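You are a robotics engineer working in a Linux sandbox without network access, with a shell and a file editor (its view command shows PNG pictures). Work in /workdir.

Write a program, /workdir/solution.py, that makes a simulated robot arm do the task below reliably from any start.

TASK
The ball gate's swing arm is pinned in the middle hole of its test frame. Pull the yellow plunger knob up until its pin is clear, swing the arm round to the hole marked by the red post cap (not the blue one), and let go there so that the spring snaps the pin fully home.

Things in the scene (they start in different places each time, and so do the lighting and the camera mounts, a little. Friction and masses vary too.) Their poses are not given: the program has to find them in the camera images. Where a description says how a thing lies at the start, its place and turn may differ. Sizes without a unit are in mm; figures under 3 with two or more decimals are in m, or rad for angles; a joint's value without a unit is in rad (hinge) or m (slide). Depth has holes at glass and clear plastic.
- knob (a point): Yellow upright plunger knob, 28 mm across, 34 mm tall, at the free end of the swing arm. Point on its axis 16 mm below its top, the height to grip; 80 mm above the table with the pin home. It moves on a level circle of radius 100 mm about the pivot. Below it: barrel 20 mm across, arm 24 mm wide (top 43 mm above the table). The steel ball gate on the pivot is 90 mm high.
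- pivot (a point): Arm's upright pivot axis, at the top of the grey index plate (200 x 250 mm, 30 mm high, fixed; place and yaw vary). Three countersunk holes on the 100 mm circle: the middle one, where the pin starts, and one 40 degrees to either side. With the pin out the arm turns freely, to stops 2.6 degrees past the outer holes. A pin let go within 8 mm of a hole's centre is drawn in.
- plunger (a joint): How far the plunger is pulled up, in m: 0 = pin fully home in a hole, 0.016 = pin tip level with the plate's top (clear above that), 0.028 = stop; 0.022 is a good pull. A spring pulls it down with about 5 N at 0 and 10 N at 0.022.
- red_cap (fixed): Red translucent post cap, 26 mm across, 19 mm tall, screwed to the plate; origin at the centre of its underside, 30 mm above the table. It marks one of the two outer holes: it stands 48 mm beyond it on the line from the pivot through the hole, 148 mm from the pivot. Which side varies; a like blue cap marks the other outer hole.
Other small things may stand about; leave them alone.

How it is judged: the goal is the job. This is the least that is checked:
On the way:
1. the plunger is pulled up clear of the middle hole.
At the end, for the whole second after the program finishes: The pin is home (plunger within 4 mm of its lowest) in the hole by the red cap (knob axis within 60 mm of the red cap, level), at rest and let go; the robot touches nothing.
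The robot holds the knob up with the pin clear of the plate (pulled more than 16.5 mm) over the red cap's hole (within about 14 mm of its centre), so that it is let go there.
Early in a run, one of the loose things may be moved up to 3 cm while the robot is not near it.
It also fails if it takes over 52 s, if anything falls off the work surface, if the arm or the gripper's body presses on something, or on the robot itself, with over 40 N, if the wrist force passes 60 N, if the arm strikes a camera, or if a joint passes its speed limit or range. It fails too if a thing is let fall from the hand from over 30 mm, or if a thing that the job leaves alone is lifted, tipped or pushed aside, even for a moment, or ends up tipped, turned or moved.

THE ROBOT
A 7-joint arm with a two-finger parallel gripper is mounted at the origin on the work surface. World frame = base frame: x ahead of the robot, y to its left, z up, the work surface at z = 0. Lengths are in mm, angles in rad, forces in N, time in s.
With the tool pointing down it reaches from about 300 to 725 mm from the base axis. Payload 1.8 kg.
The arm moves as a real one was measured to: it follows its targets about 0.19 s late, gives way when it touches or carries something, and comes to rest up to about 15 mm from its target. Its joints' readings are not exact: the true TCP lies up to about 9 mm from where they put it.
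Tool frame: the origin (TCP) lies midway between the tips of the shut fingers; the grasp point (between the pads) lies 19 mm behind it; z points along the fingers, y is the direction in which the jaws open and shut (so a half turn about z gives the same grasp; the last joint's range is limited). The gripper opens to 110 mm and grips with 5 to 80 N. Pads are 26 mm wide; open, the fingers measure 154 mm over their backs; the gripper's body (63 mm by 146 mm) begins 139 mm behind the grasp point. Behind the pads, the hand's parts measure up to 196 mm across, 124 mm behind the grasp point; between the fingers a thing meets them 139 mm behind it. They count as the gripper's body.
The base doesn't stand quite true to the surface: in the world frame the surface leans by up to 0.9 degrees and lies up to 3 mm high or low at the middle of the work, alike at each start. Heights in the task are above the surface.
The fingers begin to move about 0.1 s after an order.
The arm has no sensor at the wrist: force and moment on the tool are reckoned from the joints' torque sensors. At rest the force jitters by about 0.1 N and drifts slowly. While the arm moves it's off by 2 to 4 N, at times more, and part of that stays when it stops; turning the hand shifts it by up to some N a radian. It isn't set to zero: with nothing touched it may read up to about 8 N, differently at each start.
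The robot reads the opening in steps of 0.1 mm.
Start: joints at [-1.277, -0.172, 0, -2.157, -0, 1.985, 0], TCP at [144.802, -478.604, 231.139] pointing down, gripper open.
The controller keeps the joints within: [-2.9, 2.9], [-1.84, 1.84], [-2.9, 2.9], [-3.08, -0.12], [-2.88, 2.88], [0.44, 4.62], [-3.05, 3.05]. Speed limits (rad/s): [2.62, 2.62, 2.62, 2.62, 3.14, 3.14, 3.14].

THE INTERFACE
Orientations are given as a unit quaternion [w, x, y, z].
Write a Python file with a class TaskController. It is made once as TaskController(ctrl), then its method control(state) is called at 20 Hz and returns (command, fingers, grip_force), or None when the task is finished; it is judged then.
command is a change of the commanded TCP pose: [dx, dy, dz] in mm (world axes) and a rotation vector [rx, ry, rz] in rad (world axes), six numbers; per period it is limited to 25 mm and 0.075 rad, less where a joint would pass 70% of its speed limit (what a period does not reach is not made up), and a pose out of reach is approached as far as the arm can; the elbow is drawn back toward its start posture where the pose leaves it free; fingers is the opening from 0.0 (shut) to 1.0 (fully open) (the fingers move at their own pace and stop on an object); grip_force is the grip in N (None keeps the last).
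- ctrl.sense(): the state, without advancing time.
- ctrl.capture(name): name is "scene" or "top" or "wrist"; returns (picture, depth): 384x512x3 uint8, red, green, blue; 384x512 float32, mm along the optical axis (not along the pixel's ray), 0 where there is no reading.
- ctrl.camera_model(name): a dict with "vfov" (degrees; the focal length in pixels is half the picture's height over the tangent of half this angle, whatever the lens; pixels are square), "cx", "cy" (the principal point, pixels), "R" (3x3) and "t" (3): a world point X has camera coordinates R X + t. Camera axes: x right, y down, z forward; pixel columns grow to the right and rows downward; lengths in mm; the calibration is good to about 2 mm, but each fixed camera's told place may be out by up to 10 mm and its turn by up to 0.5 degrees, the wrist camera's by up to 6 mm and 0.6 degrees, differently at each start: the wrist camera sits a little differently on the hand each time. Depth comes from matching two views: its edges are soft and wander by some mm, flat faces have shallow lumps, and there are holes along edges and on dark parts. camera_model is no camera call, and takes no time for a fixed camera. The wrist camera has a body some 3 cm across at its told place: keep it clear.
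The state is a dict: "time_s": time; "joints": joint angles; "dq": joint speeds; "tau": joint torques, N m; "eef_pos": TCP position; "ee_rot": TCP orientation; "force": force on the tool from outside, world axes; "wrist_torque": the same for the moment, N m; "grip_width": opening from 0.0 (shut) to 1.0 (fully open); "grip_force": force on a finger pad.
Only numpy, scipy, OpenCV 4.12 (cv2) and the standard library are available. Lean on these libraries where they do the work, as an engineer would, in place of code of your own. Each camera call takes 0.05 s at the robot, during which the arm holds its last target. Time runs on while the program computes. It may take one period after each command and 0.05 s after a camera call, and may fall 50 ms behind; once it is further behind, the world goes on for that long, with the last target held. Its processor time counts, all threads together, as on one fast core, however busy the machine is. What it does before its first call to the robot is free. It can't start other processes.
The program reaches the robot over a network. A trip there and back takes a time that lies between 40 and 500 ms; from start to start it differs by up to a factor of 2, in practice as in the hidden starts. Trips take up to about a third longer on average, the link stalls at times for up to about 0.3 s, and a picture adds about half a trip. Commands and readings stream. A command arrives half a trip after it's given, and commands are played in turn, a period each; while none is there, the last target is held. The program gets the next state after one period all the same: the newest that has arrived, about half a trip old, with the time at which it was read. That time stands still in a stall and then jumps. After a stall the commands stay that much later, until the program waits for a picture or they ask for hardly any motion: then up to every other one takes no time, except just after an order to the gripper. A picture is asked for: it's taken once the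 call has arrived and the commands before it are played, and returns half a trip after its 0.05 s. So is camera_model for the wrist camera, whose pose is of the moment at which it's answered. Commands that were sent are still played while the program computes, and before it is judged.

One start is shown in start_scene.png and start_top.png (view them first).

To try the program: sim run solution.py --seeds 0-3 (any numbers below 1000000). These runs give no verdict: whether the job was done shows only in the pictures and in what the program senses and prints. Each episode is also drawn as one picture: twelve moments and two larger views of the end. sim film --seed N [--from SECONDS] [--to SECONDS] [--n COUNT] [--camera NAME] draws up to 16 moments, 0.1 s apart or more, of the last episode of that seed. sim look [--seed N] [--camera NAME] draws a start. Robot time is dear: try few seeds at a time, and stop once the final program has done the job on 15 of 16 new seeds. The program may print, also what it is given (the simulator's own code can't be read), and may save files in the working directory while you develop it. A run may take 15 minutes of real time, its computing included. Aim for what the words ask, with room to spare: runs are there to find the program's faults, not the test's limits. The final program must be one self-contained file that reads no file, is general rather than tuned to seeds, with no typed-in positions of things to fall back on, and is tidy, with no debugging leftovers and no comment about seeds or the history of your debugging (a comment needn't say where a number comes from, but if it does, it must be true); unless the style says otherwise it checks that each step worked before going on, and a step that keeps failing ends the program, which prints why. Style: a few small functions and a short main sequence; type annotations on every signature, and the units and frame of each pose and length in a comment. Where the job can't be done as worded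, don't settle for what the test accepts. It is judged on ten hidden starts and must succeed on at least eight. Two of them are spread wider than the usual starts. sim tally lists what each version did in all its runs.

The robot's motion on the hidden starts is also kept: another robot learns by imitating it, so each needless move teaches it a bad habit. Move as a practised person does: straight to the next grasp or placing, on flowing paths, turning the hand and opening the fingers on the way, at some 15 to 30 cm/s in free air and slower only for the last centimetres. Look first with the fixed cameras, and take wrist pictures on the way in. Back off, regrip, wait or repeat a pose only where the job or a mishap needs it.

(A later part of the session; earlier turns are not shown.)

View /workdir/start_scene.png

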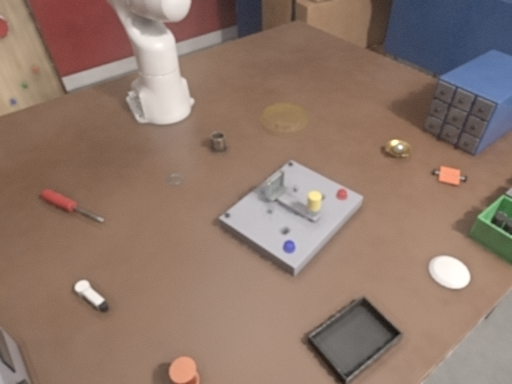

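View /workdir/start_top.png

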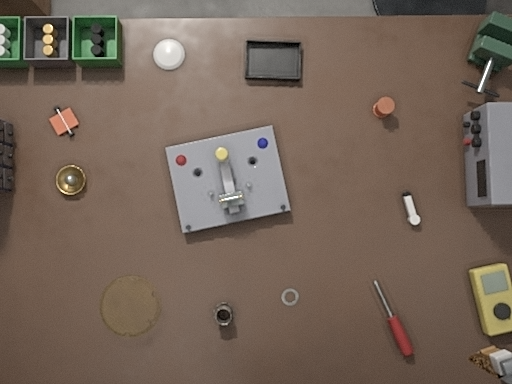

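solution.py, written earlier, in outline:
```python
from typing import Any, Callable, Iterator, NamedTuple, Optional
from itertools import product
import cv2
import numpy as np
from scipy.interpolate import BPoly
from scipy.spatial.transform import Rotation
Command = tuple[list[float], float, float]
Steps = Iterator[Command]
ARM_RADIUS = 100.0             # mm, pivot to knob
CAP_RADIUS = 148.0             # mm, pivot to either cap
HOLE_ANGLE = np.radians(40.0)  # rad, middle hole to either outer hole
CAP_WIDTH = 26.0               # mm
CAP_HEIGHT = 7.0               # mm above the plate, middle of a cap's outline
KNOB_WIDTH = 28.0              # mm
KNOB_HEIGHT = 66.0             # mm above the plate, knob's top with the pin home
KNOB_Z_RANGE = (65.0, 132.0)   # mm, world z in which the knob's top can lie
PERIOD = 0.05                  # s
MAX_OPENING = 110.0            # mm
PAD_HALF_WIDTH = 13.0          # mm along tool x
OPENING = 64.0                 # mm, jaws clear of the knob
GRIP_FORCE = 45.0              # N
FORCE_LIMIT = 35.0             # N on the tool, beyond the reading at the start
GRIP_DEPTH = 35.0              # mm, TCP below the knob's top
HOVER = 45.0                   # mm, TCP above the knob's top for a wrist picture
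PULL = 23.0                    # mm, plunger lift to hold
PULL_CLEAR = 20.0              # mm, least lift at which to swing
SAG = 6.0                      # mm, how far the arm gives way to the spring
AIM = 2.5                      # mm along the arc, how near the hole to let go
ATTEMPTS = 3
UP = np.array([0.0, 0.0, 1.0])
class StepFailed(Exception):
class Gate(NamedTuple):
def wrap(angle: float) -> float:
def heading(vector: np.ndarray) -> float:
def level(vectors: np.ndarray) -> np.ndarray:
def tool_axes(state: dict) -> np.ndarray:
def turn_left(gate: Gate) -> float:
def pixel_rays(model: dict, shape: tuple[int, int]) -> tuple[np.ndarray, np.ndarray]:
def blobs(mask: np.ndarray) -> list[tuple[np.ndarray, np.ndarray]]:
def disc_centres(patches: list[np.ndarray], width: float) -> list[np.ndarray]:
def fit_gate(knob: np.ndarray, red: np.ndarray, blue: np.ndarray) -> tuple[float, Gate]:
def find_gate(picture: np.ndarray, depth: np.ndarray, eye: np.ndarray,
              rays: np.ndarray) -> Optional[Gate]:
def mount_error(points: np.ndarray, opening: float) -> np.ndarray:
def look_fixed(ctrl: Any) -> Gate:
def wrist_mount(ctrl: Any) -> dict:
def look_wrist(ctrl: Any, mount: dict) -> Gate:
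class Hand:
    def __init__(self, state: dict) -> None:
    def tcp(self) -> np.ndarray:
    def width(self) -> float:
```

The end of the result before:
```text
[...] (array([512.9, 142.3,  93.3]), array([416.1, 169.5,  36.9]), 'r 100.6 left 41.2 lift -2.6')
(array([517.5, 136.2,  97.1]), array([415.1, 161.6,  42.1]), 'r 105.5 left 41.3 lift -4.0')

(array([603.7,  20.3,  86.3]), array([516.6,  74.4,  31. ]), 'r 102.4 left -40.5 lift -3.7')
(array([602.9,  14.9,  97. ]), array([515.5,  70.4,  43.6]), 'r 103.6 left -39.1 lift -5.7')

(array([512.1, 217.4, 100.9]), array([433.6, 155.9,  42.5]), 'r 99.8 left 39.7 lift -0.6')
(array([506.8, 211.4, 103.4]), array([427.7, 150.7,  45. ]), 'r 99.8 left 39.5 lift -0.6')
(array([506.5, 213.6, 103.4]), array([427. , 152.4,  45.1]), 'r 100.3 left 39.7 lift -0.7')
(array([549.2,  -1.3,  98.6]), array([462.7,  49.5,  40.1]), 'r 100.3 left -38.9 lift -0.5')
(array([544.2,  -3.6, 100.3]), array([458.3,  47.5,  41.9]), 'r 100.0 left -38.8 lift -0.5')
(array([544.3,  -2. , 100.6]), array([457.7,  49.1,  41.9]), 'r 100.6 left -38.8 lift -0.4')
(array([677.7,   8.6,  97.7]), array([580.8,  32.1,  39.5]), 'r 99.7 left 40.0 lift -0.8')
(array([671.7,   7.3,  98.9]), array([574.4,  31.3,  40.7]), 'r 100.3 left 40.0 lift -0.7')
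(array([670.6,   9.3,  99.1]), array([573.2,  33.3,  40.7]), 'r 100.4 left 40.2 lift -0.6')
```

```bash
cd /workdir; cat > mk.sh <<'E'
rm -f d/r_*; (cat solution.py; echo "PEEK=$1"; cat tail.py) > dev.py; sim run dev.py --seeds $2
E
cat > an.py <<'E'
import pickle,glob,sys
from solution import *
import solution
np.set_printoptions(precision=1,suppress=True,linewidth=200)
ims=[]
for fn in sorted(glob.glob('d/r_*')):
    L,P,V=pickle.load(open(fn,'rb'));print(fn)
    g=find_gate(*V[1]);f0=[l for l in L if l[0]=='grip'][0][1]['force']
    def pol(p): return np.array([level(p-g.pivot),100*wrap(heading(p-g.pivot)-g.goal),p[2]-g.knob[2]+35])
    if len(sys.argv)>1:
      for ph,st,t,y in [l for l in L if l[0]!='approach'][::3]:
        print(ph,'%.2f'%st['time_s'],pol(t),pol(st['eef_pos']),(st['force']-f0)@tool_axes(st),'w %.1f gf %.0f'%(st['grip_width']*110,st['grip_force']))
    for p in P:
        h=find_gate(*p[:2],*pixel_rays(p[2],p[1].shape));ims.append(p[0][...,::-1])
        print('peek',h and (100*turn_left(h),h.lift,(h.knob-p[3]['eef_pos'])@tool_axes(p[3])))
if ims: cv2.imwrite('a.png',np.hstack(ims[:4]))
E
sh mk.sh 1 0-2; python3 an.py v
```

View /workdir/a.png

```text
seed 0: ran (26.57 s, 0.08 s of it while the program computed)
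  peaks (forces smoothed over 0.04 s; joint_speed as a share of its limit): {'wrist_N': 9.81, 'joint_speed': 0.2}
  printed:
    gate [544.   -0.2  99.6] r 101.6 left -38.9 lift -2.1 cpu 0.014
    gate [549.6  -6.6 101.1] r 100.2 left -38.8 lift -0.5 cpu 0.011
    Letting go: the plunger did not come up.
    gate [548.4  -4.7 102.2] r 100.3 left -39.3 lift -0.5 cpu 0.012
    The pin is 68.5 mm from the red cap's hole and -0.5 mm up.
    Letting go: the plunger did not come up.
    gate [548.7  -3.5 102.3] r 100.0 left -39.8 lift -0.4 cpu 0.008
    The pin is 69.4 mm from the red cap's hole and -0.4 mm up.
    Letting go: the plunger did not come up.
    gate [549.1  -3.4 105.1] r 99.9 left -39.8 lift -0.5 cpu 0.012
    The pin is 69.5 mm from the red cap's hole and -0.5 mm up.
    Giving up: the pin is not home by the red cap after 3 attempts.
    /workdir/d/r_544_0.pkl
seed 1: ran (27.03 s, 0.09 s of it while the program computed)
  peaks (forces smoothed over 0.04 s; joint_speed as a share of its limit): {'wrist_N': 9.85, 'joint_speed': 0.23}
  printed:
    gate [499.5 222.   91.6] r 101.1 left 40.8 lift -2.8 cpu 0.012
    gate [514.2 208.8 104.2] r 99.9 left 39.5 lift -0.5 cpu 0.008
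    Letting go: the plunger did not come up.
    gate [511.8 209.3 105. ] r 100.1 left 39.2 lift -0.7 cpu 0.008
    The pin is 68.4 mm from the red cap's hole and -0.7 mm up.
    Letting go: the plunger did not come up.
    gate [511.9 209.2 105. ] r 100.1 left 39.4 lift -0.7 cpu 0.008
    The pin is 68.8 mm from the red cap's hole and -0.7 mm up.
    Letting go: the plunger did not come up.
    gate [511.6 209.5 105.1] r 100.1 left 39.1 lift -0.6 cpu 0.008
    The pin is 68.2 mm from the red cap's hole and -0.6 mm up.
    Giving up: the pin is not home by the red cap after 3 attempts.
    /workdir/d/r_499_221.pkl
seed 2: ran (27.72 s, 0.05 s of it while the program computed)
  peaks (forces smoothed over 0.04 s; joint_speed as a share of its limit): {'wrist_N': 9.87, 'joint_speed': 0.25}
  printed:
    gate [674.5  14.6 100.1] r 101.9 left 40.3 lift -1.9 cpu 0.016
    gate [678.2   3.1 100.7] r 99.3 left 39.7 lift -0.7 cpu 0.011
    Letting go: the plunger did not come up.
    gate [675.4   6.6 100.4] r 100.1 left 39.4 lift -0.7 cpu 0.012
    The pin is 68.8 mm from the red cap's hole and -0.7 mm up.
    Letting go: the plunger did not come up.
    gate [674.8   5.6  99.9] r 100.1 left 40.1 lift -0.8 cpu 0.008
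    The pin is 70.0 mm from the red cap's hole and -0.8 mm up.
    Letting go: the plunger did not come up.
    gate [675.4   5.1 103.6] r 100.2 left 40.5 lift -0.7 cpu 0.008
    The pin is 70.7 mm from the red cap's hole and -0.7 mm up.
    Giving up: the pin is not home by the red cap after 3 attempts.
    /workdir/d/r_674_14.pkl
seed 0 drawn, picture: /workdir/pics/film_12_0.png
seed 1 drawn, picture: /workdir/pics/film_12_1.png
seed 2 drawn, picture: /workdir/pics/film_12_2.png
3 run
d/r_499_221.pkl
grip 4.14 [ 98.3 -49.1  67.3] [ 91.3 -42.5  75.2] [0. 0. 0.] w 64.0 gf 0
grip 4.67 [ 98.3 -52.6  65. ] [ 95.8 -45.3  66.8] [-2.1  0.2  0.6] w 64.0 gf 0
grip 4.78 [ 98.9 -62.3  53.8] [ 96.1 -45.   66.8] [-1.8  0.   0.6] w 64.0 gf 0
grip 4.97 [ 99.7 -67.9  33.2] [ 95.8 -45.5  66.7] [-1.8  0.5  0.5] w 64.0 gf 0
grip 5.11 [ 99.8 -68.9  12.9] [ 94.8 -49.   65.8] [-0.9 -0.8 -1.6] w 64.0 gf 0
grip 5.26 [ 99.9 -68.9   1.9] [ 95.2 -58.5  58.9] [-0.5 -0.7 -1.6] w 64.0 gf 0
grip 5.42 [ 99.9 -68.9   0. ] [ 98.  -67.1  41. ] [-0.9  1.8 -1.8] w 64.0 gf 0
grip 5.56 [ 99.9 -68.9   0. ] [ 99.2 -68.7  19.7] [-0.5  0.9 -0.4] w 64.0 gf 0
grip 5.72 [ 99.9 -68.9   0. ] [ 99.  -66.7   2.9] [-1.5  0.9  0.3] w 64.0 gf 0
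grip 5.85 [ 99.9 -68.9   0. ] [ 99.1 -65.9  -1.1] [-1.4  1.4 -0.6] w 64.0 gf 0
grip 6.02 [ 99.9 -68.9   0. ] [ 99.5 -66.4  -1.4] [-1.8  0.3 -1. ] w 44.2 gf 0
pull 6.17 [ 99.9 -68.9   1.2] [ 99.5 -66.7  -1.5] [-2.6 -0.4 -2.3] w 24.7 gf 45
pull 6.30 [ 99.9 -68.9  10.5] [ 99.5 -66.7  -1.5] [-2.6 -1.4 -2.7] w 24.7 gf 45
pull 6.46 [ 99.9 -68.9  23. ] [ 99.5 -66.8  -1.5] [-2.6 -1.9 -2.7] w 24.7 gf 45
pull 6.62 [ 99.9 -68.9  29.3] [ 99.6 -66.8  -1.3] [-1.8 -1.7  0.9] w 24.7 gf 45
pull 6.76 [ 99.9 -68.9  29.5] [ 99.8 -66.8  -0.9] [-2.6 -1.6  4.3] w 24.7 gf 45
pull 6.92 [ 99.9 -68.9  29.5] [ 99.7 -66.9   3.2] [-1.  -1.4  6.8] w 24.7 gf 45
pull 7.07 [ 99.9 -68.9  29.9] [ 99.6 -67.1   8.8] [-1.1  0.5  7.4] w 24.7 gf 45
pull 7.20 [ 99.9 -68.9  31.1] [ 99.5 -67.1  10.3] [-1.7 -0.4  7.9] w 24.7 gf 45
pull 7.36 [ 99.9 -68.9  32.3] [ 99.5 -67.1  10.1] [-1.1 -0.3  7.8] w 24.7 gf 45
pull 7.48 [ 99.9 -68.9  33.5] [ 99.5 -67.   10.1] [-1.3 -0.5  7.8] w 24.7 gf 45
pull 7.65 [ 99.9 -68.9  34.7] [ 99.6 -67.1  10.1] [-1.6 -0.5  7.8] w 24.7 gf 45
pull 7.81 [ 99.9 -68.9  35.9] [ 99.5 -67.1  10.6] [-1.2 -0.4  7.5] w 24.7 gf 45
pull 7.97 [ 99.9 -68.9  37.1] [ 99.5 -67.1  11.6] [-1.2  0.6  7.7] w 24.7 gf 45
pull 8.11 [ 99.9 -68.9  38.3] [ 99.5 -67.1  12.6] [-1.   0.1  7.5] w 24.7 gf 45
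pull 8.27 [ 99.9 -68.9  39.5] [ 99.5 -67.2  13.5] [-1.  -0.6  8. ] w 24.7 gf 45
pull 8.42 [ 99.9 -68.9  40.7] [ 99.4 -67.2  14.3] [-1.  -0.5  8.1] w 24.7 gf 45
pull 8.57 [ 99.9 -68.9  41.9] [ 99.4 -67.2  15.2] [-1.4 -0.7  8.2] w 24.7 gf 45
pull 8.70 [ 99.9 -68.9  43.1] [ 99.4 -67.2  16. ] [-1.5 -0.9  8.4] w 24.7 gf 45
pull 8.84 [ 99.9 -68.9  44.3] [ 99.4 -67.3  16.9] [-1.2 -1.1  8.4] w 24.7 gf 45
pull 9.01 [ 99.9 -68.9  45.5] [ 99.3 -67.3  17.8] [-1.1 -1.3  9.3] w 24.7 gf 45
pull 9.16 [ 99.9 -68.9  46.7] [ 99.3 -67.3  18.7] [-1.3 -0.4  9. ] w 24.7 gf 45
let_go 9.32 [ 99.9 -68.9  46.7] [ 99.3 -67.3  19.6] [-0.8 -1.5  9.4] w 24.7 gf 45
let_go 10.04 [ 99.9 -68.9  46.7] [ 99.2 -67.3  21.4] [-0.6 -1.   9.5] w 24.7 gf 45
let_go 10.18 [ 99.9 -68.9  46.7] [ 99.2 -67.4  21.4] [-0.5 -1.1  9.5] w 24.7 gf 45
let_go 10.34 [ 99.9 -68.9  46.9] [ 99.9 -67.2  22.5] [-1.7 -1.2  2. ] w 38.9 gf 0
let_go 10.48 [ 99.9 -68.9  54.8] [105.8 -70.7  34. ] [ 0.7 -0.  -1.3] w 62.6 gf 0
let_go 10.64 [ 99.9 -68.9  76.1] [107.6 -73.2  42.8] [-0.8  0.8  0.8] w 64.0 gf 0
let_go 10.79 [ 99.9 -68.9  89.2] [107.2 -73.3  44. ] [-0.4  1.3  0.9] w 64.0 gf 0
let_go 10.94 [ 99.9 -68.9  90.5] [105.8 -72.9  48.2] [-0.4  0.8  3.1] w 64.0 gf 0
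grip 11.08 [ 99.8 -68.9  90.4] [105.7 -73.3  63.9] [-0.5  0.1  1.1] w 64.0 gf 0
grip 11.59 [ 99.7 -68.7  86.2] [107.  -74.2  89.5] [-0.1  1.6  0.6] w 64.0 gf 0
grip 11.76 [ 99.1 -68.   71.2] [106.9 -74.3  89.5] [-0.1  1.5  0.8] w 64.0 gf 0
grip 11.90 [ 98.6 -67.3  49.4] [106.9 -74.3  89.4] [-0.4  1.6  0.8] w 64.0 gf 0
grip 12.05 [ 98.4 -67.   27.1] [105.2 -73.8  87.3] [-0.6  2.1 -1.6] w 64.0 gf 0
grip 12.21 [ 98.3 -67.    8.8] [ 99.8 -72.   75.8] [-0.2  0.8 -1.8] w 64.0 gf 0
grip 12.36 [ 98.3 -67.    1.4] [ 98.8 -70.7  55.6] [-1.3  0.9 -1.2] w 64.0 gf 0
grip 12.51 [ 98.3 -67.    0.8] [ 98.  -69.7  31.4] [-0.4  0.  -2.3] w 64.0 gf 0
grip 12.64 [ 98.3 -67.    0.8] [ 97.  -69.1  12.8] [-0.5 -0.7 -0.9] w 64.0 gf 0
grip 12.80 [ 98.3 -67.    0.8] [ 96.5 -68.9   1.4] [-1.4 -0.2  0.3] w 64.0 gf 0
grip 12.96 [ 98.3 -67.    0.8] [ 96.8 -69.1   0.2] [-0.6  0.4 -0.4] w 64.0 gf 0
grip 13.09 [ 98.3 -67.    0.8] [ 97.  -69.    0.2] [-0.6 -1.7 -0.1] w 31.9 gf 1
pull 13.25 [ 98.3 -67.    4.1] [ 97.2 -67.    0.2] [-1.2 -1.6 -2. ] w 24.7 gf 45
pull 13.41 [ 98.3 -67.   15.6] [ 97.2 -66.9   0.2] [-1.6 -0.3 -2.1] w 24.7 gf 45
pull 13.55 [ 98.3 -67.   27.1] [ 97.2 -66.8   0.2] [-1.3 -0.1 -2.3] w 24.7 gf 45
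pull 13.71 [ 98.3 -67.   30.5] [ 97.3 -66.9   0.4] [-1.  -0.2  2.7] w 24.7 gf 45
pull 13.84 [ 98.3 -67.   30.5] [ 97.5 -66.9   1. ] [-1.7 -0.6  5.9] w 24.7 gf 45
pull 14.00 [ 98.3 -67.   30.5] [ 97.4 -67.1   5.9] [-1.2 -0.3  6.9] w 24.7 gf 45
pull 14.16 [ 98.3 -67.   31.3] [ 97.3 -67.3  11.1] [-1.1 -0.7  7.2] w 24.7 gf 45
pull 14.30 [ 98.3 -67.   32.5] [ 97.2 -67.4  11.8] [-0.3 -0.5  8. ] w 24.7 gf 45
pull 14.44 [ 98.3 -67.   33.7] [ 97.3 -67.4  11.8] [-0.6 -0.7  8.2] w 24.7 gf 45
pull 14.60 [ 98.3 -67.   34.9] [ 97.2 -67.4  11.8] [-0.4 -0.8  7.9] w 24.7 gf 45
pull 14.75 [ 98.3 -67.   36.1] [ 97.2 -67.4  11.8] [-0.4 -0.7  8.1] w 24.7 gf 45
pull 14.89 [ 98.3 -67.   37.3] [ 97.2 -67.4  12.2] [-0.3 -1.2  8.5] w 24.7 gf 45
pull 15.05 [ 98.3 -67.   38.5] [ 97.2 -67.4  13.3] [-1.  -1.2  8.5] w 24.7 gf 45
pull 15.21 [ 98.3 -67.   39.7] [ 97.2 -67.5  14.3] [-1.4 -0.3  8.6] w 24.7 gf 45
pull 15.36 [ 98.3 -67.   40.9] [ 97.2 -67.5  15.2] [-1.  -0.1  9.2] w 24.7 gf 45
pull 15.50 [ 98.3 -67.   42.1] [ 97.1 -67.5  16. ] [-1.   0.3  9.4] w 24.7 gf 45
pull 15.66 [ 98.3 -67.   43.3] [ 97.1 -67.5  16.9] [-1.5 -0.1 10.1] w 24.7 gf 45
pull 15.80 [ 98.3 -67.   44.5] [ 97.1 -67.6  17.7] [-1.5 -0.6 10.4] w 24.7 gf 45
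pull 15.96 [ 98.3 -67.   45.7] [ 97.1 -67.6  18.4] [-2.  -1.2 10.4] w 24.7 gf 45
pull 16.11 [ 98.3 -67.   46.9] [ 97.1 -67.6  19.2] [-2.6 -0.5  9.9] w 24.7 gf 45
let_go 16.23 [ 98.3 -67.   47.7] [ 97.1 -67.6  19.9] [-2.5 -0.7 10. ] w 24.7 gf 45
let_go 16.40 [ 98.3 -67.   47.7] [ 97.  -67.7  21. ] [-2.5 -0.4 10.4] w 24.7 gf 45
let_go 17.12 [ 98.3 -67.   47.7] [ 97.  -67.7  22.6] [-2.2 -1.  10.1] w 24.7 gf 45
let_go 17.27 [ 98.3 -67.   47.7] [ 97.  -67.7  22.6] [-2.1 -1.1 10.1] w 24.7 gf 45
let_go 17.42 [ 98.3 -67.   48.9] [ 99.5 -67.2  26.4] [-1.3  0.6  1.2] w 52.4 gf 0
let_go 17.54 [ 98.3 -67.   62.1] [104.7 -69.5  37.1] [-1.5 -0.  -0. ] w 63.2 gf 0
let_go 17.71 [ 98.3 -67.   83.3] [106.1 -70.9  44.4] [-1.  -0.5  1.2] w 64.0 gf 0
let_go 17.85 [ 98.3 -67.   91.2] [105.3 -70.8  45.6] [ 0.4 -0.5  1.3] w 64.0 gf 0
let_go 18.01 [ 98.3 -67.   91.5] [104.  -70.7  54.1] [-1.2 -0.2  2.1] w 64.0 gf 0
grip 18.52 [ 98.3 -67.   90.8] [105.7 -71.3  90.4] [-1.4  0.3  0. ] w 64.0 gf 0
grip 18.67 [ 98.3 -67.   83.3] [105.6 -71.3  90.3] [-1.3  0.7  0.2] w 64.0 gf 0
grip 18.82 [ 98.3 -67.1  64.9] [105.5 -71.3  90.3] [-1.4  0.6  0.2] w 64.0 gf 0
grip 18.98 [ 98.3 -67.2  42.4] [105.5 -71.3  90.2] [-1.3  1.  -0.4] w 64.0 gf 0
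grip 19.12 [ 98.3 -67.2  20.3] [102.7 -70.7  86.1] [-0.7  0.7 -1.5] w 64.0 gf 0
grip 19.27 [ 98.3 -67.2   5.2] [ 98.9 -69.8  70.4] [ 0.1  2.  -0.4] w 64.0 gf 0
grip 19.43 [ 98.3 -67.2   1. ] [ 98.2 -69.5  47.1] [-1.2  0.7 -0.8] w 64.0 gf 0
grip 19.57 [ 98.3 -67.2   0.8] [ 97.6 -69.1  23.5] [-0.4  0.9  0.1] w 64.0 gf 0
grip 19.72 [ 98.3 -67.2   0.8] [ 96.9 -68.8   7.2] [-1.6 -0.1  0.7] w 64.0 gf 0
grip 19.84 [ 98.3 -67.2   0.8] [ 96.6 -68.8   0.9] [-1.7  1.4  0.4] w 64.0 gf 0
grip 20.02 [ 98.3 -67.2   0.8] [ 97.  -68.9   0.4] [-1.7  1.6 -0.1] w 61.0 gf 0
pull 20.18 [ 98.3 -67.2   1.1] [ 97.8 -65.8   0.3] [-6.   2.  -4.5] w 24.7 gf 45
pull 20.29 [ 98.3 -67.2   7.4] [ 97.4 -67.1   0.4] [-2.1 -1.9 -0.9] w 24.7 gf 45
pull 20.48 [ 98.3 -67.2  19.9] [ 97.4 -66.8   0.3] [-2.4 -0.1 -0.6] w 24.7 gf 45
pull 20.62 [ 98.3 -67.2  29.3] [ 97.5 -66.8   0.4] [-2.6  0.2  0.3] w 24.7 gf 45
pull 20.77 [ 98.3 -67.2  30.5] [ 97.5 -66.9   0.6] [-2.4  0.5  5.6] w 24.7 gf 45
pull 20.93 [ 98.3 -67.2  30.5] [ 97.6 -66.9   2.4] [-2.4  0.1  7.3] w 24.7 gf 45
pull 21.07 [ 98.3 -67.2  30.5] [ 97.5 -67.1   8.3] [-2.4  1.7  7. ] w 24.7 gf 45
pull 21.23 [ 98.3 -67.2  31.7] [ 97.4 -67.2  11.8] [-1.2  2.   8.6] w 24.7 gf 45
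pull 21.37 [ 98.3 -67.2  32.9] [ 97.4 -67.2  11.9] [-0.7  1.6  9. ] w 24.7 gf 45
pull 21.52 [ 98.3 -67.2  34.1] [ 97.4 -67.2  11.9] [-0.9  1.4  8.6] w 24.7 gf 45
pull 21.68 [ 98.3 -67.2  35.3] [ 97.4 -67.2  11.9] [-1.1  1.4  8.5] w 24.7 gf 45
pull 21.82 [ 98.3 -67.2  36.5] [ 97.4 -67.2  12. ] [-0.6  1.4  8.3] w 24.7 gf 45
pull 21.98 [ 98.3 -67.2  37.7] [ 97.4 -67.3  12.7] [-1.8  1.   9.3] w 24.7 gf 45
pull 22.12 [ 98.3 -67.2  38.9] [ 97.4 -67.3  13.8] [-1.4  1.2  9.1] w 24.7 gf 45
pull 22.27 [ 98.3 -67.2  40.1] [ 97.4 -67.3  14.7] [-1.2  1.5  8.7] w 24.7 gf 45
pull 22.42 [ 98.3 -67.2  41.3] [ 97.3 -67.3  15.5] [-1.3  0.8  8.9] w 24.7 gf 45
pull 22.57 [ 98.3 -67.2  42.5] [ 97.3 -67.4  16.4] [-1.1  0.3  8.7] w 24.7 gf 45
pull 22.73 [ 98.3 -67.2  43.7] [ 97.3 -67.4  17.3] [-0.7  0.3  9. ] w 24.7 gf 45
pull 22.88 [ 98.3 -67.2  44.9] [ 97.3 -67.4  18.1] [-0.3  0.4  8.7] w 24.7 gf 45
pull 23.02 [ 98.3 -67.2  46.1] [ 97.3 -67.5  19. ] [-0.6 -0.3  8.7] w 24.7 gf 45
pull 23.16 [ 98.3 -67.2  47.3] [ 97.2 -67.5  19.8] [-0.6 -0.2  8.7] w 24.7 gf 45
let_go 23.32 [ 98.3 -67.2  47.7] [ 97.2 -67.5  20.7] [-0.4  0.2  9.1] w 24.7 gf 45
let_go 23.47 [ 98.3 -67.2  47.7] [ 97.2 -67.5  21.5] [-0.1  0.1  9.3] w 24.7 gf 45
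let_go 24.18 [ 98.3 -67.2  47.7] [ 97.2 -67.6  22.8] [0.1 0.2 9.9] w 24.7 gf 45
let_go 24.32 [ 98.3 -67.2  47.7] [ 97.2 -67.6  22.8] [ 0.2 -0.   9.9] w 24.7 gf 45
let_go 24.48 [ 98.3 -67.2  49. ] [101.4 -67.6  29.3] [-0.7  0.6  1.8] w 58.3 gf 0
let_go 24.62 [ 98.3 -67.2  62.1] [105.9 -69.3  40.5] [-0.5  0.9 -0.2] w 63.7 gf 0
let_go 24.77 [ 98.3 -67.2  83.4] [106.5 -69.7  44.8] [-0.7  0.2 -0.2] w 64.0 gf 0
let_go 24.93 [ 98.3 -67.2  91.3] [105.8 -69.6  45.1] [-0.4  0.5  1. ] w 64.0 gf 0
let_go 25.08 [ 98.3 -67.2  91.5] [104.4 -69.3  53.4] [0.6 0.4 2. ] w 64.0 gf 0
peek (69.04468946333245, np.float64(21.694472882758134), array([ -2.8,  -6.5, -35.5]))
peek (69.48971910657721, np.float64(21.234471437246555), array([ -0.8,  -6.5, -33.9]))
peek (69.40895874858501, np.float64(21.42442088174765), array([ -1.1,  -6.6, -33.8]))
d/r_544_0.pkl
grip 3.60 [92.2 70.6 78.4] [82.5 68.6 86.1] [0. 0. 0.] w 64.0 gf 0
grip 4.12 [93.6 70.1 74.2] [87.  70.8 78. ] [-0.8 -0.2 -1. ] w 64.0 gf 0
grip 4.28 [97.3 68.7 58.7] [86.9 71.3 78.1] [-0.5 -0.6 -0.9] w 64.0 gf 0
grip 4.42 [99.7 67.9 35.7] [87.1 70.7 78. ] [-0.8 -0.6 -0.5] w 64.0 gf 0
grip 4.55 [100.2  67.7  13.9] [88.5 69.8 76.6] [-0.8 -0.3 -2.1] w 64.0 gf 0
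grip 4.72 [100.2  67.7   2. ] [94.3 69.5 65.8] [-0.2 -0.4 -3.7] w 64.0 gf 0
grip 4.88 [100.2  67.7   0. ] [98.4 68.7 42.3] [-0.2 -0.  -1.3] w 64.0 gf 0
grip 5.03 [100.2  67.7   0. ] [98.3 68.2 17.5] [-0.2  0.5 -1.4] w 64.0 gf 0
grip 5.17 [100.2  67.7   0. ] [97.  68.7  2.1] [-0.7  1.5 -1.8] w 64.0 gf 0
grip 5.31 [100.2  67.7   0. ] [96.8 69.  -1.2] [ 0.1  0.7 -1.8] w 64.0 gf 0
grip 5.47 [100.2  67.7   0. ] [97.3 69.1 -1.5] [-0.2  0.7 -2.4] w 41.2 gf 0
pull 5.62 [100.2  67.7   1.2] [97.5 69.4 -1.6] [-0.8  0.5 -3.3] w 24.7 gf 45
pull 5.77 [100.2  67.7  10.5] [97.5 69.3 -1.6] [-0.9  0.4 -3.5] w 24.7 gf 45
pull 5.92 [100.2  67.7  23. ] [97.5 69.3 -1.6] [-0.6  0.  -3.3] w 24.7 gf 45
pull 6.07 [100.2  67.7  29.3] [97.6 69.3 -1.4] [-0.7 -0.6  0.4] w 24.7 gf 45
pull 6.22 [100.2  67.7  29.5] [97.9 69.5 -0.8] [-1.5  0.1  4.3] w 24.7 gf 45
pull 6.35 [100.2  67.7  29.5] [97.9 69.5  2.6] [-1.5 -1.3  5.6] w 24.7 gf 45
pull 6.53 [100.2  67.7  29.9] [98. 69.  9.] [-1.4 -0.3  6.5] w 24.7 gf 45
pull 6.65 [100.2  67.7  31.1] [98.  68.9 10.3] [-1.8 -0.6  6.9] w 24.7 gf 45
pull 6.82 [100.2  67.7  32.3] [98.  68.7 10.2] [-2.1 -1.   7.4] w 24.7 gf 45
pull 6.96 [100.2  67.7  33.5] [98.  68.7 10. ] [-2.2 -0.9  7.1] w 24.7 gf 45
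pull 7.11 [100.2  67.7  34.7] [98.  68.6 10. ] [-2.6 -0.9  7.1] w 24.7 gf 45
pull 7.27 [100.2  67.7  35.9] [98.  68.5 10.5] [-2.2 -1.4  7.4] w 24.7 gf 45
pull 7.42 [100.2  67.7  37.1] [98.  68.3 11.6] [-1.4 -0.7  8.2] w 24.7 gf 45
pull 7.56 [100.2  67.7  38.3] [98.  68.2 12.5] [-0.7 -1.4  8. ] w 24.7 gf 45
< truncated lines 205-244 >
...9.4] [98.4 68.8 14.3] [-1.  -0.1  7.5] w 24.7 gf 45
pull 14.65 [98.2 68.8 40.6] [98.4 68.8 15.2] [-0.8  0.1  8.5] w 24.7 gf 45
pull 14.80 [98.2 68.8 41.8] [98.4 68.7 16.1] [-0.7 -0.1  8.7] w 24.7 gf 45
pull 14.93 [98.2 68.8 43. ] [98.4 68.7 16.8] [-0.3 -0.3  8.9] w 24.7 gf 45
pull 15.10 [98.2 68.8 44.2] [98.4 68.7 17.8] [-0.6 -0.2  8.5] w 24.7 gf 45
pull 15.22 [98.2 68.8 45.4] [98.4 68.7 18.5] [-0.6  0.3  8.2] w 24.7 gf 45
pull 15.40 [98.2 68.8 46.6] [98.5 68.6 19.5] [-0.4  0.5  9.2] w 24.7 gf 45
pull 15.55 [98.2 68.8 47.8] [98.5 68.6 20.4] [-0.3  1.   9.7] w 24.7 gf 45
let_go 15.69 [98.2 68.8 47.8] [98.5 68.6 21.2] [ 0.5 -0.4  9.8] w 24.7 gf 45
let_go 16.40 [98.2 68.8 47.8] [98.5 68.5 23. ] [-0.6 -1.  10.1] w 24.7 gf 45
let_go 16.57 [98.2 68.8 47.8] [98.5 68.5 23. ] [-0.5 -1.3 10.1] w 24.7 gf 45
let_go 16.72 [98.2 68.8 47.8] [98.6 68.6 23.2] [-1.4 -0.2  3.8] w 29.6 gf 1
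let_go 16.83 [98.2 68.8 51.5] [101.9  71.4  30.6] [-0.1 -0.6 -0.2] w 59.2 gf 0
let_go 17.02 [98.2 68.8 69.7] [105.9  71.8  42.7] [ 0.4  0.8 -0.8] w 63.9 gf 0
let_go 17.13 [98.2 68.8 87.8] [106.   71.6  44.7] [ 0.1 -0.1 -1.4] w 64.0 gf 0
let_go 17.30 [98.2 68.8 91.6] [105.1  71.   45.7] [ 0.5 -0.1  0.5] w 64.0 gf 0
let_go 17.47 [98.2 68.8 91.6] [104.3  70.4  59.1] [0.6 2.4 1.5] w 64.0 gf 0
grip 17.98 [98.2 68.9 89.7] [105.9  71.   90.4] [-0.9 -0.8 -0.4] w 64.0 gf 0
grip 18.12 [98.1 69.2 78.4] [105.9  71.   90.4] [-0.5 -1.1 -0.5] w 64.0 gf 0
grip 18.27 [98.  69.7 57.7] [105.9  71.   90.4] [-0.5 -1.  -0.3] w 64.0 gf 0
grip 18.42 [97.9 69.9 35.1] [105.4  70.8  89.6] [ 0.1 -0.4 -1.5] w 64.0 gf 0
grip 18.57 [97.9 70.  14.4] [101.2  68.9  81.7] [ 0.5 -0.6 -3. ] w 64.0 gf 0
grip 18.72 [97.9 70.   3. ] [99.3 68.6 63.2] [-1.   1.4 -1.9] w 64.0 gf 0
grip 18.86 [97.9 70.   1.1] [98.6 68.8 39.9] [ 1.1  0.4 -1.9] w 64.0 gf 0
grip 19.02 [97.9 70.   1.1] [97.5 68.6 15. ] [ 1.1 -0.2 -1.1] w 64.0 gf 0
grip 19.18 [97.9 70.   1.1] [97.  68.3  2.6] [-1.2 -1.  -0.5] w 64.0 gf 0
grip 19.32 [97.9 70.   1.1] [97.2 68.3  0.4] [-0.7 -0.7 -1.7] w 64.0 gf 0
grip 19.47 [97.9 70.   1.1] [97.6 68.7  0.5] [-0.3 -4.5  0.5] w 25.4 gf 18
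pull 19.61 [97.9 70.   4.4] [97.7 69.3  0.6] [-0.8 -1.4 -0.5] w 24.7 gf 45
pull 19.76 [97.9 70.  15.8] [97.7 69.3  0.6] [-0.8 -1.2 -0.5] w 24.7 gf 45
pull 19.92 [97.9 70.  27.2] [97.7 69.3  0.6] [-0.8 -1.1 -0.7] w 24.7 gf 45
pull 20.07 [97.9 70.  30.5] [97.8 69.3  0.7] [-0.7 -1.5  2.2] w 24.7 gf 45
pull 20.23 [97.9 70.  30.5] [97.9 69.5  2. ] [-1.6 -0.2  4.8] w 24.7 gf 45
pull 20.37 [97.9 70.  30.5] [98.  69.4  7. ] [-0.4  1.7  5.6] w 24.7 gf 45
pull 20.51 [97.9 70.  31.3] [98.  69.3 11.4] [ 1.1 -0.4  7.5] w 24.7 gf 45
pull 20.68 [97.9 70.  32.5] [98.  69.3 12. ] [ 1.4 -0.6  7.7] w 24.7 gf 45
pull 20.82 [97.9 70.  33.7] [98.  69.2 12. ] [ 1.4 -0.6  7.4] w 24.7 gf 45
pull 20.97 [97.9 70.  34.9] [98.  69.2 12. ] [ 1.3 -0.6  7.7] w 24.7 gf 45
pull 21.11 [97.9 70.  36.1] [98.  69.2 12. ] [ 1.4 -0.4  7.4] w 24.7 gf 45
pull 21.27 [97.9 70.  37.3] [98.  69.2 12.5] [ 1.2 -0.7  7.2] w 24.7 gf 45
pull 21.42 [97.9 70.  38.5] [98.  69.2 13.5] [ 0.7 -1.1  7. ] w 24.7 gf 45
pull 21.57 [97.9 70.  39.7] [98.1 69.1 14.6] [ 0.6 -1.3  8.3] w 24.7 gf 45
pull 21.71 [97.9 70.  40.9] [98.1 69.1 15.4] [ 0.2 -1.2  8.9] w 24.7 gf 45
pull 21.88 [97.9 70.  42.1] [98.1 69.1 16.3] [ 0.4 -1.1  8.6] w 24.7 gf 45
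pull 22.02 [97.9 70.  43.3] [98.1 69.1 17.1] [ 0.1 -1.2  8.5] w 24.7 gf 45
pull 22.15 [97.9 70.  44.5] [98.1 69.  17.9] [-0.1 -1.1  8.8] w 24.7 gf 45
pull 22.15 [97.9 70.  45.7] [98.1 69.  17.9] [-0.1 -1.1  8.8] w 24.7 gf 45
pull 22.48 [97.9 70.  46.9] [98.1 69.  19.6] [ 0.1 -1.5  9. ] w 24.7 gf 45
let_go 22.62 [97.9 70.  47.7] [98.1 69.  19.9] [ 0.2 -1.3  9.4] w 24.7 gf 45
let_go 22.77 [97.9 70.  47.7] [98.1 69.  20.4] [ 0.4 -1.3  9.7] w 24.7 gf 45
let_go 23.54 [97.9 70.  47.7] [98.1 68.9 23. ] [ 0.  -0.5  9.5] w 24.7 gf 45
let_go 23.70 [97.9 70.  47.7] [98.1 68.9 23. ] [ 0.2 -0.4  9.4] w 24.7 gf 45
let_go 23.81 [97.9 70.  48. ] [98.7 69.9 24.3] [-0.6 -1.3  1.7] w 38.9 gf 0
let_go 24.00 [97.9 70.  55.9] [104.8  73.1  39. ] [-0.   0.5  0.4] w 63.5 gf 0
let_go 24.06 [97.9 70.  77.1] [105.4  73.2  42.1] [0.8 0.1 1.1] w 63.9 gf 0
let_go 24.29 [97.9 70.  90.3] [105.3  72.9  44.6] [1.4 0.1 0.5] w 64.0 gf 0
let_go 24.45 [97.9 70.  91.5] [104.8  72.6  45. ] [ 1.6  0.6 -0.2] w 64.0 gf 0
let_go 24.60 [97.9 70.  91.5] [104.2  72.2  47.4] [ 0.2 -0.8  0.6] w 64.0 gf 0
peek (-66.2442755163474, np.float64(22.0802929537129), array([ -4.1,   0.3, -36. ]))
peek (-67.55776367868745, np.float64(22.014991976705787), array([ -4.3,  -0.1, -34.2]))
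peek (-68.00998894951276, np.float64(21.390257331100273), array([ -4. ,  -0.2, -34.1]))
d/r_674_14.pkl
grip 3.94 [ 93.6 -58.2  79.3] [ 85.7 -53.7  87.2] [0. 0. 0.] w 64.0 gf 0
grip 4.49 [ 94.4 -59.9  75.5] [ 94.7 -57.   77.5] [ 1.2 -0.9 -0.7] w 64.0 gf 0
grip 4.65 [ 96.7 -64.7  61.7] [ 94.8 -56.8  77.6] [ 1.1 -0.6 -1.1] w 64.0 gf 0
grip 4.79 [ 98.7 -68.2  40.5] [ 94.9 -57.8  77.3] [ 1.5 -0.8 -0.8] w 64.0 gf 0
grip 4.92 [ 99.3 -69.1  19. ] [ 95.  -60.8  76.1] [ 0.6 -0.2 -1. ] w 64.0 gf 0
grip 5.08 [ 99.3 -69.2   4.2] [ 94.7 -66.6  70.4] [-0.1  0.  -1.3] w 64.0 gf 0
grip 5.25 [ 99.3 -69.2   0.1] [ 98.1 -71.9  51.6] [-0.5  1.3 -0.7] w 64.0 gf 0
grip 5.37 [ 99.3 -69.2   0. ] [ 99.6 -73.3  33.4] [-1.4  0.2 -1.1] w 64.0 gf 0
grip 5.55 [ 99.3 -69.2   0. ] [ 99.2 -73.1   7.8] [-0.4  1.5  0.3] w 64.0 gf 0
grip 5.70 [ 99.3 -69.2   0. ] [ 98.6 -72.4  -1. ] [ 0.3  1.2 -0.6] w 64.0 gf 0
grip 5.85 [ 99.3 -69.2   0. ] [ 98.9 -71.8  -1.7] [-0.1  1.8 -1.6] w 64.0 gf 0
pull 6.00 [ 99.3 -69.2   0.2] [ 99.2 -64.2  -1.9] [0.8 0.4 0.9] w 24.7 gf 45
pull 6.15 [ 99.3 -69.2   6.6] [ 99.6 -65.5  -2. ] [-3.7 -0.9 -2.1] w 24.7 gf 45
pull 6.28 [ 99.3 -69.2  19.1] [ 99.5 -65.6  -2. ] [-2.9 -0.6 -1.6] w 24.7 gf 45
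pull 6.45 [ 99.3 -69.2  28.5] [ 99.4 -65.6  -2. ] [-2.1 -0.5 -0.3] w 24.7 gf 45
pull 6.60 [ 99.3 -69.2  29.7] [ 99.4 -65.6  -1.7] [-1.4 -0.6  5.1] w 24.7 gf 45
pull 6.75 [ 99.3 -69.2  29.7] [ 99.5 -65.6  -0.3] [-0.6 -1.   7.3] w 24.7 gf 45
pull 6.90 [ 99.3 -69.2  29.7] [ 99.4 -66.    5.6] [-1.3 -0.8  7.9] w 24.7 gf 45
pull 7.04 [ 99.3 -69.2  30.9] [ 99.4 -66.4  10. ] [-1.6 -0.2  7.7] w 24.7 gf 45
pull 7.20 [ 99.3 -69.2  32.1] [ 99.4 -66.5  10.3] [-1.5 -0.2  7.9] w 24.7 gf 45
pull 7.32 [ 99.3 -69.2  33.3] [ 99.3 -66.7  10.1] [-1.1 -0.3  8.2] w 24.7 gf 45
pull 7.48 [ 99.3 -69.2  34.5] [ 99.3 -66.7  10.1] [-1.7 -0.7  8.1] w 24.7 gf 45
pull 7.65 [ 99.3 -69.2  35.7] [ 99.4 -66.7  10.2] [-2.3 -0.3  8.3] w 24.7 gf 45
pull 7.80 [ 99.3 -69.2  36.9] [ 99.4 -66.7  10.8] [-2.1 -0.7  9. ] w 24.7 gf 45
pull 7.96 [ 99.3 -69.2  38.1] [ 99.4 -66.7  11.8] [-1.7 -0.1  8.7] w 24.7 gf 45
pull 8.10 [ 99.3 -69.2  39.3] [ 99.3 -66.7  12.7] [-1.3 -0.3  8.5] w 24.7 gf 45
pull 8.25 [ 99.3 -69.2  40.5] [ 99.3 -66.8  13.6] [-1.7 -0.5  9. ] w 24.7 gf 45
pull 8.40 [ 99.3 -69.2  41.7] [ 99.3 -66.8  14.4] [-1.3 -0.5  9.4] w 24.7 gf 45
pull 8.55 [ 99.3 -69.2  42.9] [ 99.3 -66.8  15.2] [-0.8 -0.  10. ] w 24.7 gf 45
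pull 8.70 [ 99.3 -69.2  44.1] [ 99.3 -66.8  16.1] [-0.9  0.2 10.2] w 24.7 gf 45
pull 8.85 [ 99.3 -69.2  45.3] [ 99.3 -66.9  16.9] [-0.2  0.2 10.2] w 24.7 gf 45
pull 8.99 [ 99.3 -69.2  46.5] [ 99.3 -66.9  17.7] [ 0.1 -0.3 10.5] w 24.7 gf 45
let_go 9.15 [ 99.3 -69.2  46.9] [ 99.3 -66.9  18.6] [-0.1  0.2 11. ] w 24.7 gf 45
let_go 9.29 [ 99.3 -69.2  46.9] [ 99.3 -67.   19.4] [-0.1  0.5 11.4] w 24.7 gf 45
let_go 10.08 [ 99.3 -69.2  46.9] [ 99.3 -67.   20.7] [-0.8  0.6 10.8] w 24.7 gf 45
let_go 10.23 [ 99.3 -69.2  46.9] [ 99.3 -67.   20.7] [-0.9  0.7 10.9] w 24.7 gf 45
let_go 10.39 [ 99.3 -69.2  48.1] [101.5 -65.9  24.5] [-1.6  0.7  1.4] w 50.2 gf 0
let_go 10.54 [ 99.3 -69.2  61.3] [106.6 -67.6  38.2] [-0.3  1.3  0.3] w 63.5 gf 0
let_go 10.69 [ 99.3 -69.2  82.5] [107.7 -69.2  44.8] [ 0.8 -0.2  0.4] w 64.0 gf 0
let_go 10.83 [ 99.3 -69.2  90.5] [107.4 -69.5  45.2] [0.7 0.5 1.4] w 64.0 gf 0
let_go 10.99 [ 99.3 -69.2  90.7] [106.1 -69.7  50.3] [1.  2.1 2.8] w 64.0 gf 0
grip 11.56 [ 99.3 -69.2  90.1] [107.1 -70.4  90.4] [-0.4  1.8  1. ] w 64.0 gf 0
grip 11.71 [ 98.6 -68.6  82.6] [107.  -70.5  90.4] [-0.1  1.8  0.9] w 64.0 gf 0
grip 11.84 [ 97.1 -67.5  64.1] [107.  -70.5  90.4] [-0.1  1.6  1.1] w 64.0 gf 0
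grip 12.02 [ 96.1 -66.6  41.5] [106.9 -70.5  90.2] [0.3 1.8 0.6] w 64.0 gf 0
grip 12.16 [ 95.8 -66.4  19.3] [104.2 -70.6  86. ] [ 0.   0.7 -0.6] w 64.0 gf 0
grip 12.30 [ 95.8 -66.4   4.1] [ 99.  -70.5  72.6] [ 0.6  0.5 -1.1] w 64.0 gf 0
grip 12.46 [ 95.8 -66.4  -0.2] [ 97.2 -69.4  50.7] [-0.4  1.2 -1.4] w 64.0 gf 0
grip 12.58 [ 95.8 -66.4  -0.3] [ 96.4 -68.8  31. ] [-0.5  1.8  0.8] w 64.0 gf 0
grip 12.76 [ 95.8 -66.4  -0.3] [ 95.2 -69.    7.8] [-0.8  1.1  0.7] w 64.0 gf 0
grip 12.90 [ 95.8 -66.4  -0.3] [ 94.8 -69.4  -0.5] [-0.6  1.3  0.4] w 64.0 gf 0
grip 13.05 [ 95.8 -66.4  -0.3] [ 95.3 -69.4  -1. ] [-0.2  1.2  0.2] w 64.0 gf 0
grip 13.19 [ 95.8 -66.4  -0.3] [ 95.7 -67.1  -0.9] [ -0.8 -12.6   6.7] w 25.5 gf 18
pull 13.36 [ 95.8 -66.4   3. ] [ 96.  -65.5  -1. ] [-3.5  0.2 -1.4] w 24.7 gf 45
pull 13.51 [ 95.8 -66.4  14.6] [ 95.9 -65.3  -1. ] [-3.3  1.2 -1.6] w 24.7 gf 45
pull 13.66 [ 95.8 -66.4  26.1] [ 95.9 -65.3  -1. ] [-3.2  1.1 -1.4] w 24.7 gf 45
pull 13.82 [ 95.8 -66.4  29.4] [ 96.  -65.3  -0.8] [-2.6  1.1  2.2] w 24.7 gf 45
pull 13.93 [ 95.8 -66.4  29.4] [ 96.1 -65.3  -0.5] [-1.9  0.8  6.2] w 24.7 gf 45
pull 14.11 [ 95.8 -66.4  29.4] [ 96.  -65.4   4.1] [-1.2  0.1  7.5] w 24.7 gf 45
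pull 14.24 [ 95.8 -66.4  30.2] [ 96.  -65.6   9.2] [-0.6 -0.4  8.5] w 24.7 gf 45
pull 14.41 [ 95.8 -66.4  31.4] [ 96.  -65.6  10.6] [-0.4 -0.9  8.9] w 24.7 gf 45
pull 14.56 [ 95.8 -66.4  32.6] [ 96.  -65.7  10.6] [-0.3 -0.9  9.2] w 24.7 gf 45
pull 14.70 [ 95.8 -66.4  33.8] [ 96.  -65.7  10.6] [-0.4 -1.   8.9] w 24.7 gf 45
pull 14.86 [ 95.8 -66.4  35. ] [ 96.  -65.7  10.6] [-0.7 -1.1  9.1] w 24.7 gf 45
pull 15.01 [ 95.8 -66.4  36.2] [ 96.  -65.7  10.7] [-0.7 -1.3  9. ] w 24.7 gf 45
pull 15.16 [ 95.8 -66.4  37.4] [ 96.  -65.7  11.5] [-1.6 -1.3  9.2] w 24.7 gf 45
pull 15.30 [ 95.8 -66.4  38.6] [ 96.  -65.7  12.5] [-1.  -1.2  9.5] w 24.7 gf 45
pull 15.45 [ 95.8 -66.4  39.8] [ 96.  -65.8  13.4] [-0.6 -1.2  8.7] w 24.7 gf 45
pull 15.61 [ 95.8 -66.4  41. ] [ 96.  -65.8  14.3] [-1.2 -1.7  8.7] w 24.7 gf 45
pull 15.76 [ 95.8 -66.4  42.2] [ 96.  -65.8  15.1] [-1.3 -1.2  9.2] w 24.7 gf 45
pull 15.92 [ 95.8 -66.4  43.4] [ 96.  -65.9  16. ] [-1.9 -1.8  8.9] w 24.7 gf 45
pull 16.06 [ 95.8 -66.4  44.6] [ 96.  -65.9  16.8] [-1.8 -1.4  8.4] w 24.7 gf 45
pull 16.21 [ 95.8 -66.4  45.8] [ 96.  -65.9  17.6] [-0.9 -1.3  8.9] w 24.7 gf 45
let_go 16.36 [ 95.8 -66.4  46.6] [ 96.  -65.9  18.5] [-0.7 -1.1  9.8] w 24.7 gf 45
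let_go 16.51 [ 95.8 -66.4  46.6] [ 96.  -66.   19.3] [-0.1 -1.1 10.2] w 24.7 gf 45
let_go 17.39 [ 95.8 -66.4  46.6] [ 96.  -66.   20.9] [-0.6 -0.1 11. ] w 24.7 gf 45
let_go 17.54 [ 95.8 -66.4  46.6] [ 96.  -66.   20.9] [-0.5 -0.2 11.1] w 24.7 gf 45
let_go 17.68 [ 95.8 -66.4  46.9] [ 97.1 -64.5  22.7] [-0.8  0.8  3.1] w 41.7 gf 0
let_go 17.83 [ 95.8 -66.4  54.8] [102.9 -64.8  36.6] [-0.1  1.2  0.5] w 63.2 gf 0
let_go 17.96 [ 95.8 -66.4  76. ] [104.  -65.9  43.6] [-0.4  1.2  0.7] w 64.0 gf 0
let_go 18.12 [ 95.8 -66.4  89.2] [103.9 -66.2  44.8] [0.1 0.6 1.1] w 64.0 gf 0
let_go 18.26 [ 95.8 -66.4  90.4] [102.9 -66.4  46.6] [ 0.3 -0.4  1.1] w 64.0 gf 0
grip 18.43 [ 95.8 -66.4  90.3] [102.5 -66.8  63.3] [-0.6  1.   1. ] w 64.0 gf 0
grip 18.97 [ 95.8 -66.5  86.1] [103.3 -66.9  90.1] [0.1 0.2 0.9] w 64.0 gf 0
grip 18.97 [ 95.6 -66.9  70.8] [103.3 -66.9  90.1] [0.1 0.2 0.9] w 64.0 gf 0
grip 19.27 [ 95.5 -67.3  48.6] [103.2 -66.9  90.1] [-0.1  0.4  1. ] w 64.0 gf 0
grip 19.42 [ 95.4 -67.5  25.9] [103.2 -66.9  90.1] [0.1 0.2 1. ] w 64.0 gf 0
grip 19.57 [ 95.4 -67.5   7.3] [102.3 -67.1  88.2] [-1.1  0.4 -0.7] w 64.0 gf 0
grip 19.72 [ 95.4 -67.5  -0.2] [ 97.6 -68.4  78.1] [ 0.2  1.7 -1.3] w 64.0 gf 0
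grip 19.88 [ 95.4 -67.5  -0.8] [ 96.1 -69.1  54.6] [ 0.2  1.1 -0.4] w 64.0 gf 0
grip 20.03 [ 95.4 -67.5  -0.8] [ 95.6 -69.5  29.1] [-1.   1.2  0.4] w 64.0 gf 0
grip 20.18 [ 95.4 -67.5  -0.8] [ 94.8 -69.8   8.4] [-1.2  0.9  1.1] w 64.0 gf 0
grip 20.32 [ 95.4 -67.5  -0.8] [ 94.4 -70.   -0.7] [-0.6  0.9  0.4] w 64.0 gf 0
grip 20.46 [ 95.4 -67.5  -0.8] [ 94.7 -69.9  -1.8] [-0.1  1.   0.1] w 64.0 gf 0
grip 20.63 [ 95.4 -67.5  -0.8] [ 95.2 -67.   -1.6] [  0.1 -13.1   6.6] w 25.5 gf 17
pull 20.78 [ 95.4 -67.5   2.5] [ 95.4 -65.5  -1.7] [-3.8 -0.6 -2.2] w 24.7 gf 45
pull 20.93 [ 95.4 -67.5  14. ] [ 95.4 -65.3  -1.7] [-3.2  0.7 -1.8] w 24.7 gf 45
pull 21.08 [ 95.4 -67.5  25.6] [ 95.4 -65.3  -1.7] [-3.2  0.4 -1.6] w 24.7 gf 45
pull 21.23 [ 95.4 -67.5  28.9] [ 95.5 -65.3  -1.5] [-3.1  0.4  2.1] w 24.7 gf 45
pull 21.35 [ 95.4 -67.5  28.9] [ 95.5 -65.3  -1.3] [-2.3  0.2  6. ] w 24.7 gf 45
pull 21.53 [ 95.4 -67.5  28.9] [ 95.4 -65.3   3.3] [-1.3  0.2  6.9] w 24.7 gf 45
pull 21.68 [ 95.4 -67.5  29.7] [ 95.4 -65.5   9. ] [-0.7  0.8  7.2] w 24.7 gf 45
pull 21.83 [ 95.4 -67.5  30.9] [ 95.5 -65.5  10. ] [-0.4  0.8  8.6] w 24.7 gf 45
pull 21.98 [ 95.4 -67.5  32.1] [ 95.5 -65.5  10. ] [-0.3  1.2  8.4] w 24.7 gf 45
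pull 22.13 [ 95.4 -67.5  33.3] [ 95.5 -65.5  10. ] [-0.2  1.3  8.2] w 24.7 gf 45
pull 22.28 [ 95.4 -67.5  34.5] [ 95.5 -65.5  10. ] [-0.4  0.9  7.9] w 24.7 gf 45
pull 22.43 [ 95.4 -67.5  35.7] [ 95.5 -65.5  10.2] [-0.2  1.5  8.3] w 24.7 gf 45
pull 22.57 [ 95.4 -67.5  36.9] [ 95.4 -65.6  10.9] [-0.2  2.1  8.8] w 24.7 gf 45
pull 22.73 [ 95.4 -67.5  38.1] [ 95.4 -65.6  12. ] [-0.5  1.7  8.6] w 24.7 gf 45
pull 22.88 [ 95.4 -67.5  39.3] [ 95.4 -65.6  12.9] [-0.4  1.2  9. ] w 24.7 gf 45
pull 23.03 [ 95.4 -67.5  40.5] [ 95.4 -65.6  13.7] [-0.4  1.1  8.6] w 24.7 gf 45
pull 23.16 [ 95.4 -67.5  41.7] [ 95.4 -65.7  14.4] [-0.7  1.4  8.4] w 24.7 gf 45
pull 23.32 [ 95.4 -67.5  42.9] [ 95.4 -65.7  15.3] [-1.1  1.   9. ] w 24.7 gf 45
pull 23.48 [ 95.4 -67.5  44.1] [ 95.4 -65.7  16.2] [-1.2  1.5  8.7] w 24.7 gf 45
pull 23.62 [ 95.4 -67.5  45.3] [ 95.4 -65.7  17. ] [-1.2  0.9  9.3] w 24.7 gf 45
let_go 23.78 [ 95.4 -67.5  46.1] [ 95.4 -65.7  17.9] [-1.7  1.5  9.1] w 24.7 gf 45
let_go 23.93 [ 95.4 -67.5  46.1] [ 95.4 -65.8  18.7] [-1.1  1.   8.8] w 24.7 gf 45
let_go 24.74 [ 95.4 -67.5  46.1] [ 95.4 -65.9  20.3] [-0.1  0.5  9. ] w 24.7 gf 45
let_go 24.92 [ 95.4 -67.5  46.1] [ 95.4 -65.8  20.3] [-0.   0.6  9.2] w 24.7 gf 45
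let_go 25.06 [ 95.4 -67.5  46.3] [ 96.2 -64.6  21.7] [-1.3 -0.5  3.2] w 38.9 gf 0
let_go 25.22 [ 95.4 -67.5  54.2] [102.  -64.1  35.4] [-0.1  1.1  1.6] w 63.0 gf 0
let_go 25.38 [ 95.4 -67.5  75.5] [103.2 -64.7  43.7] [-0.8  1.3  1.2] w 64.0 gf 0
let_go 25.52 [ 95.4 -67.5  88.7] [103.  -64.7  44.3] [-1.1  1.3  0.9] w 64.0 gf 0
let_go 25.67 [ 95.4 -67.5  89.9] [102.6 -64.8  44.4] [-0.6  1.5  1.4] w 64.0 gf 0
let_go 25.81 [ 95.4 -67.5  89.9] [101.5 -65.   50.2] [0.5 0.5 2.2] w 64.0 gf 0
peek (69.97554556117632, np.float64(21.750557454974228), array([ -8.1,  -1.3, -35.6]))
peek (69.08878916141089, np.float64(20.869085109902983), array([ -5. ,  -1.4, -34.6]))
peek (69.22796236995805, np.float64(21.02977808827768), array([ -4.7,  -1.4, -35.2]))
```

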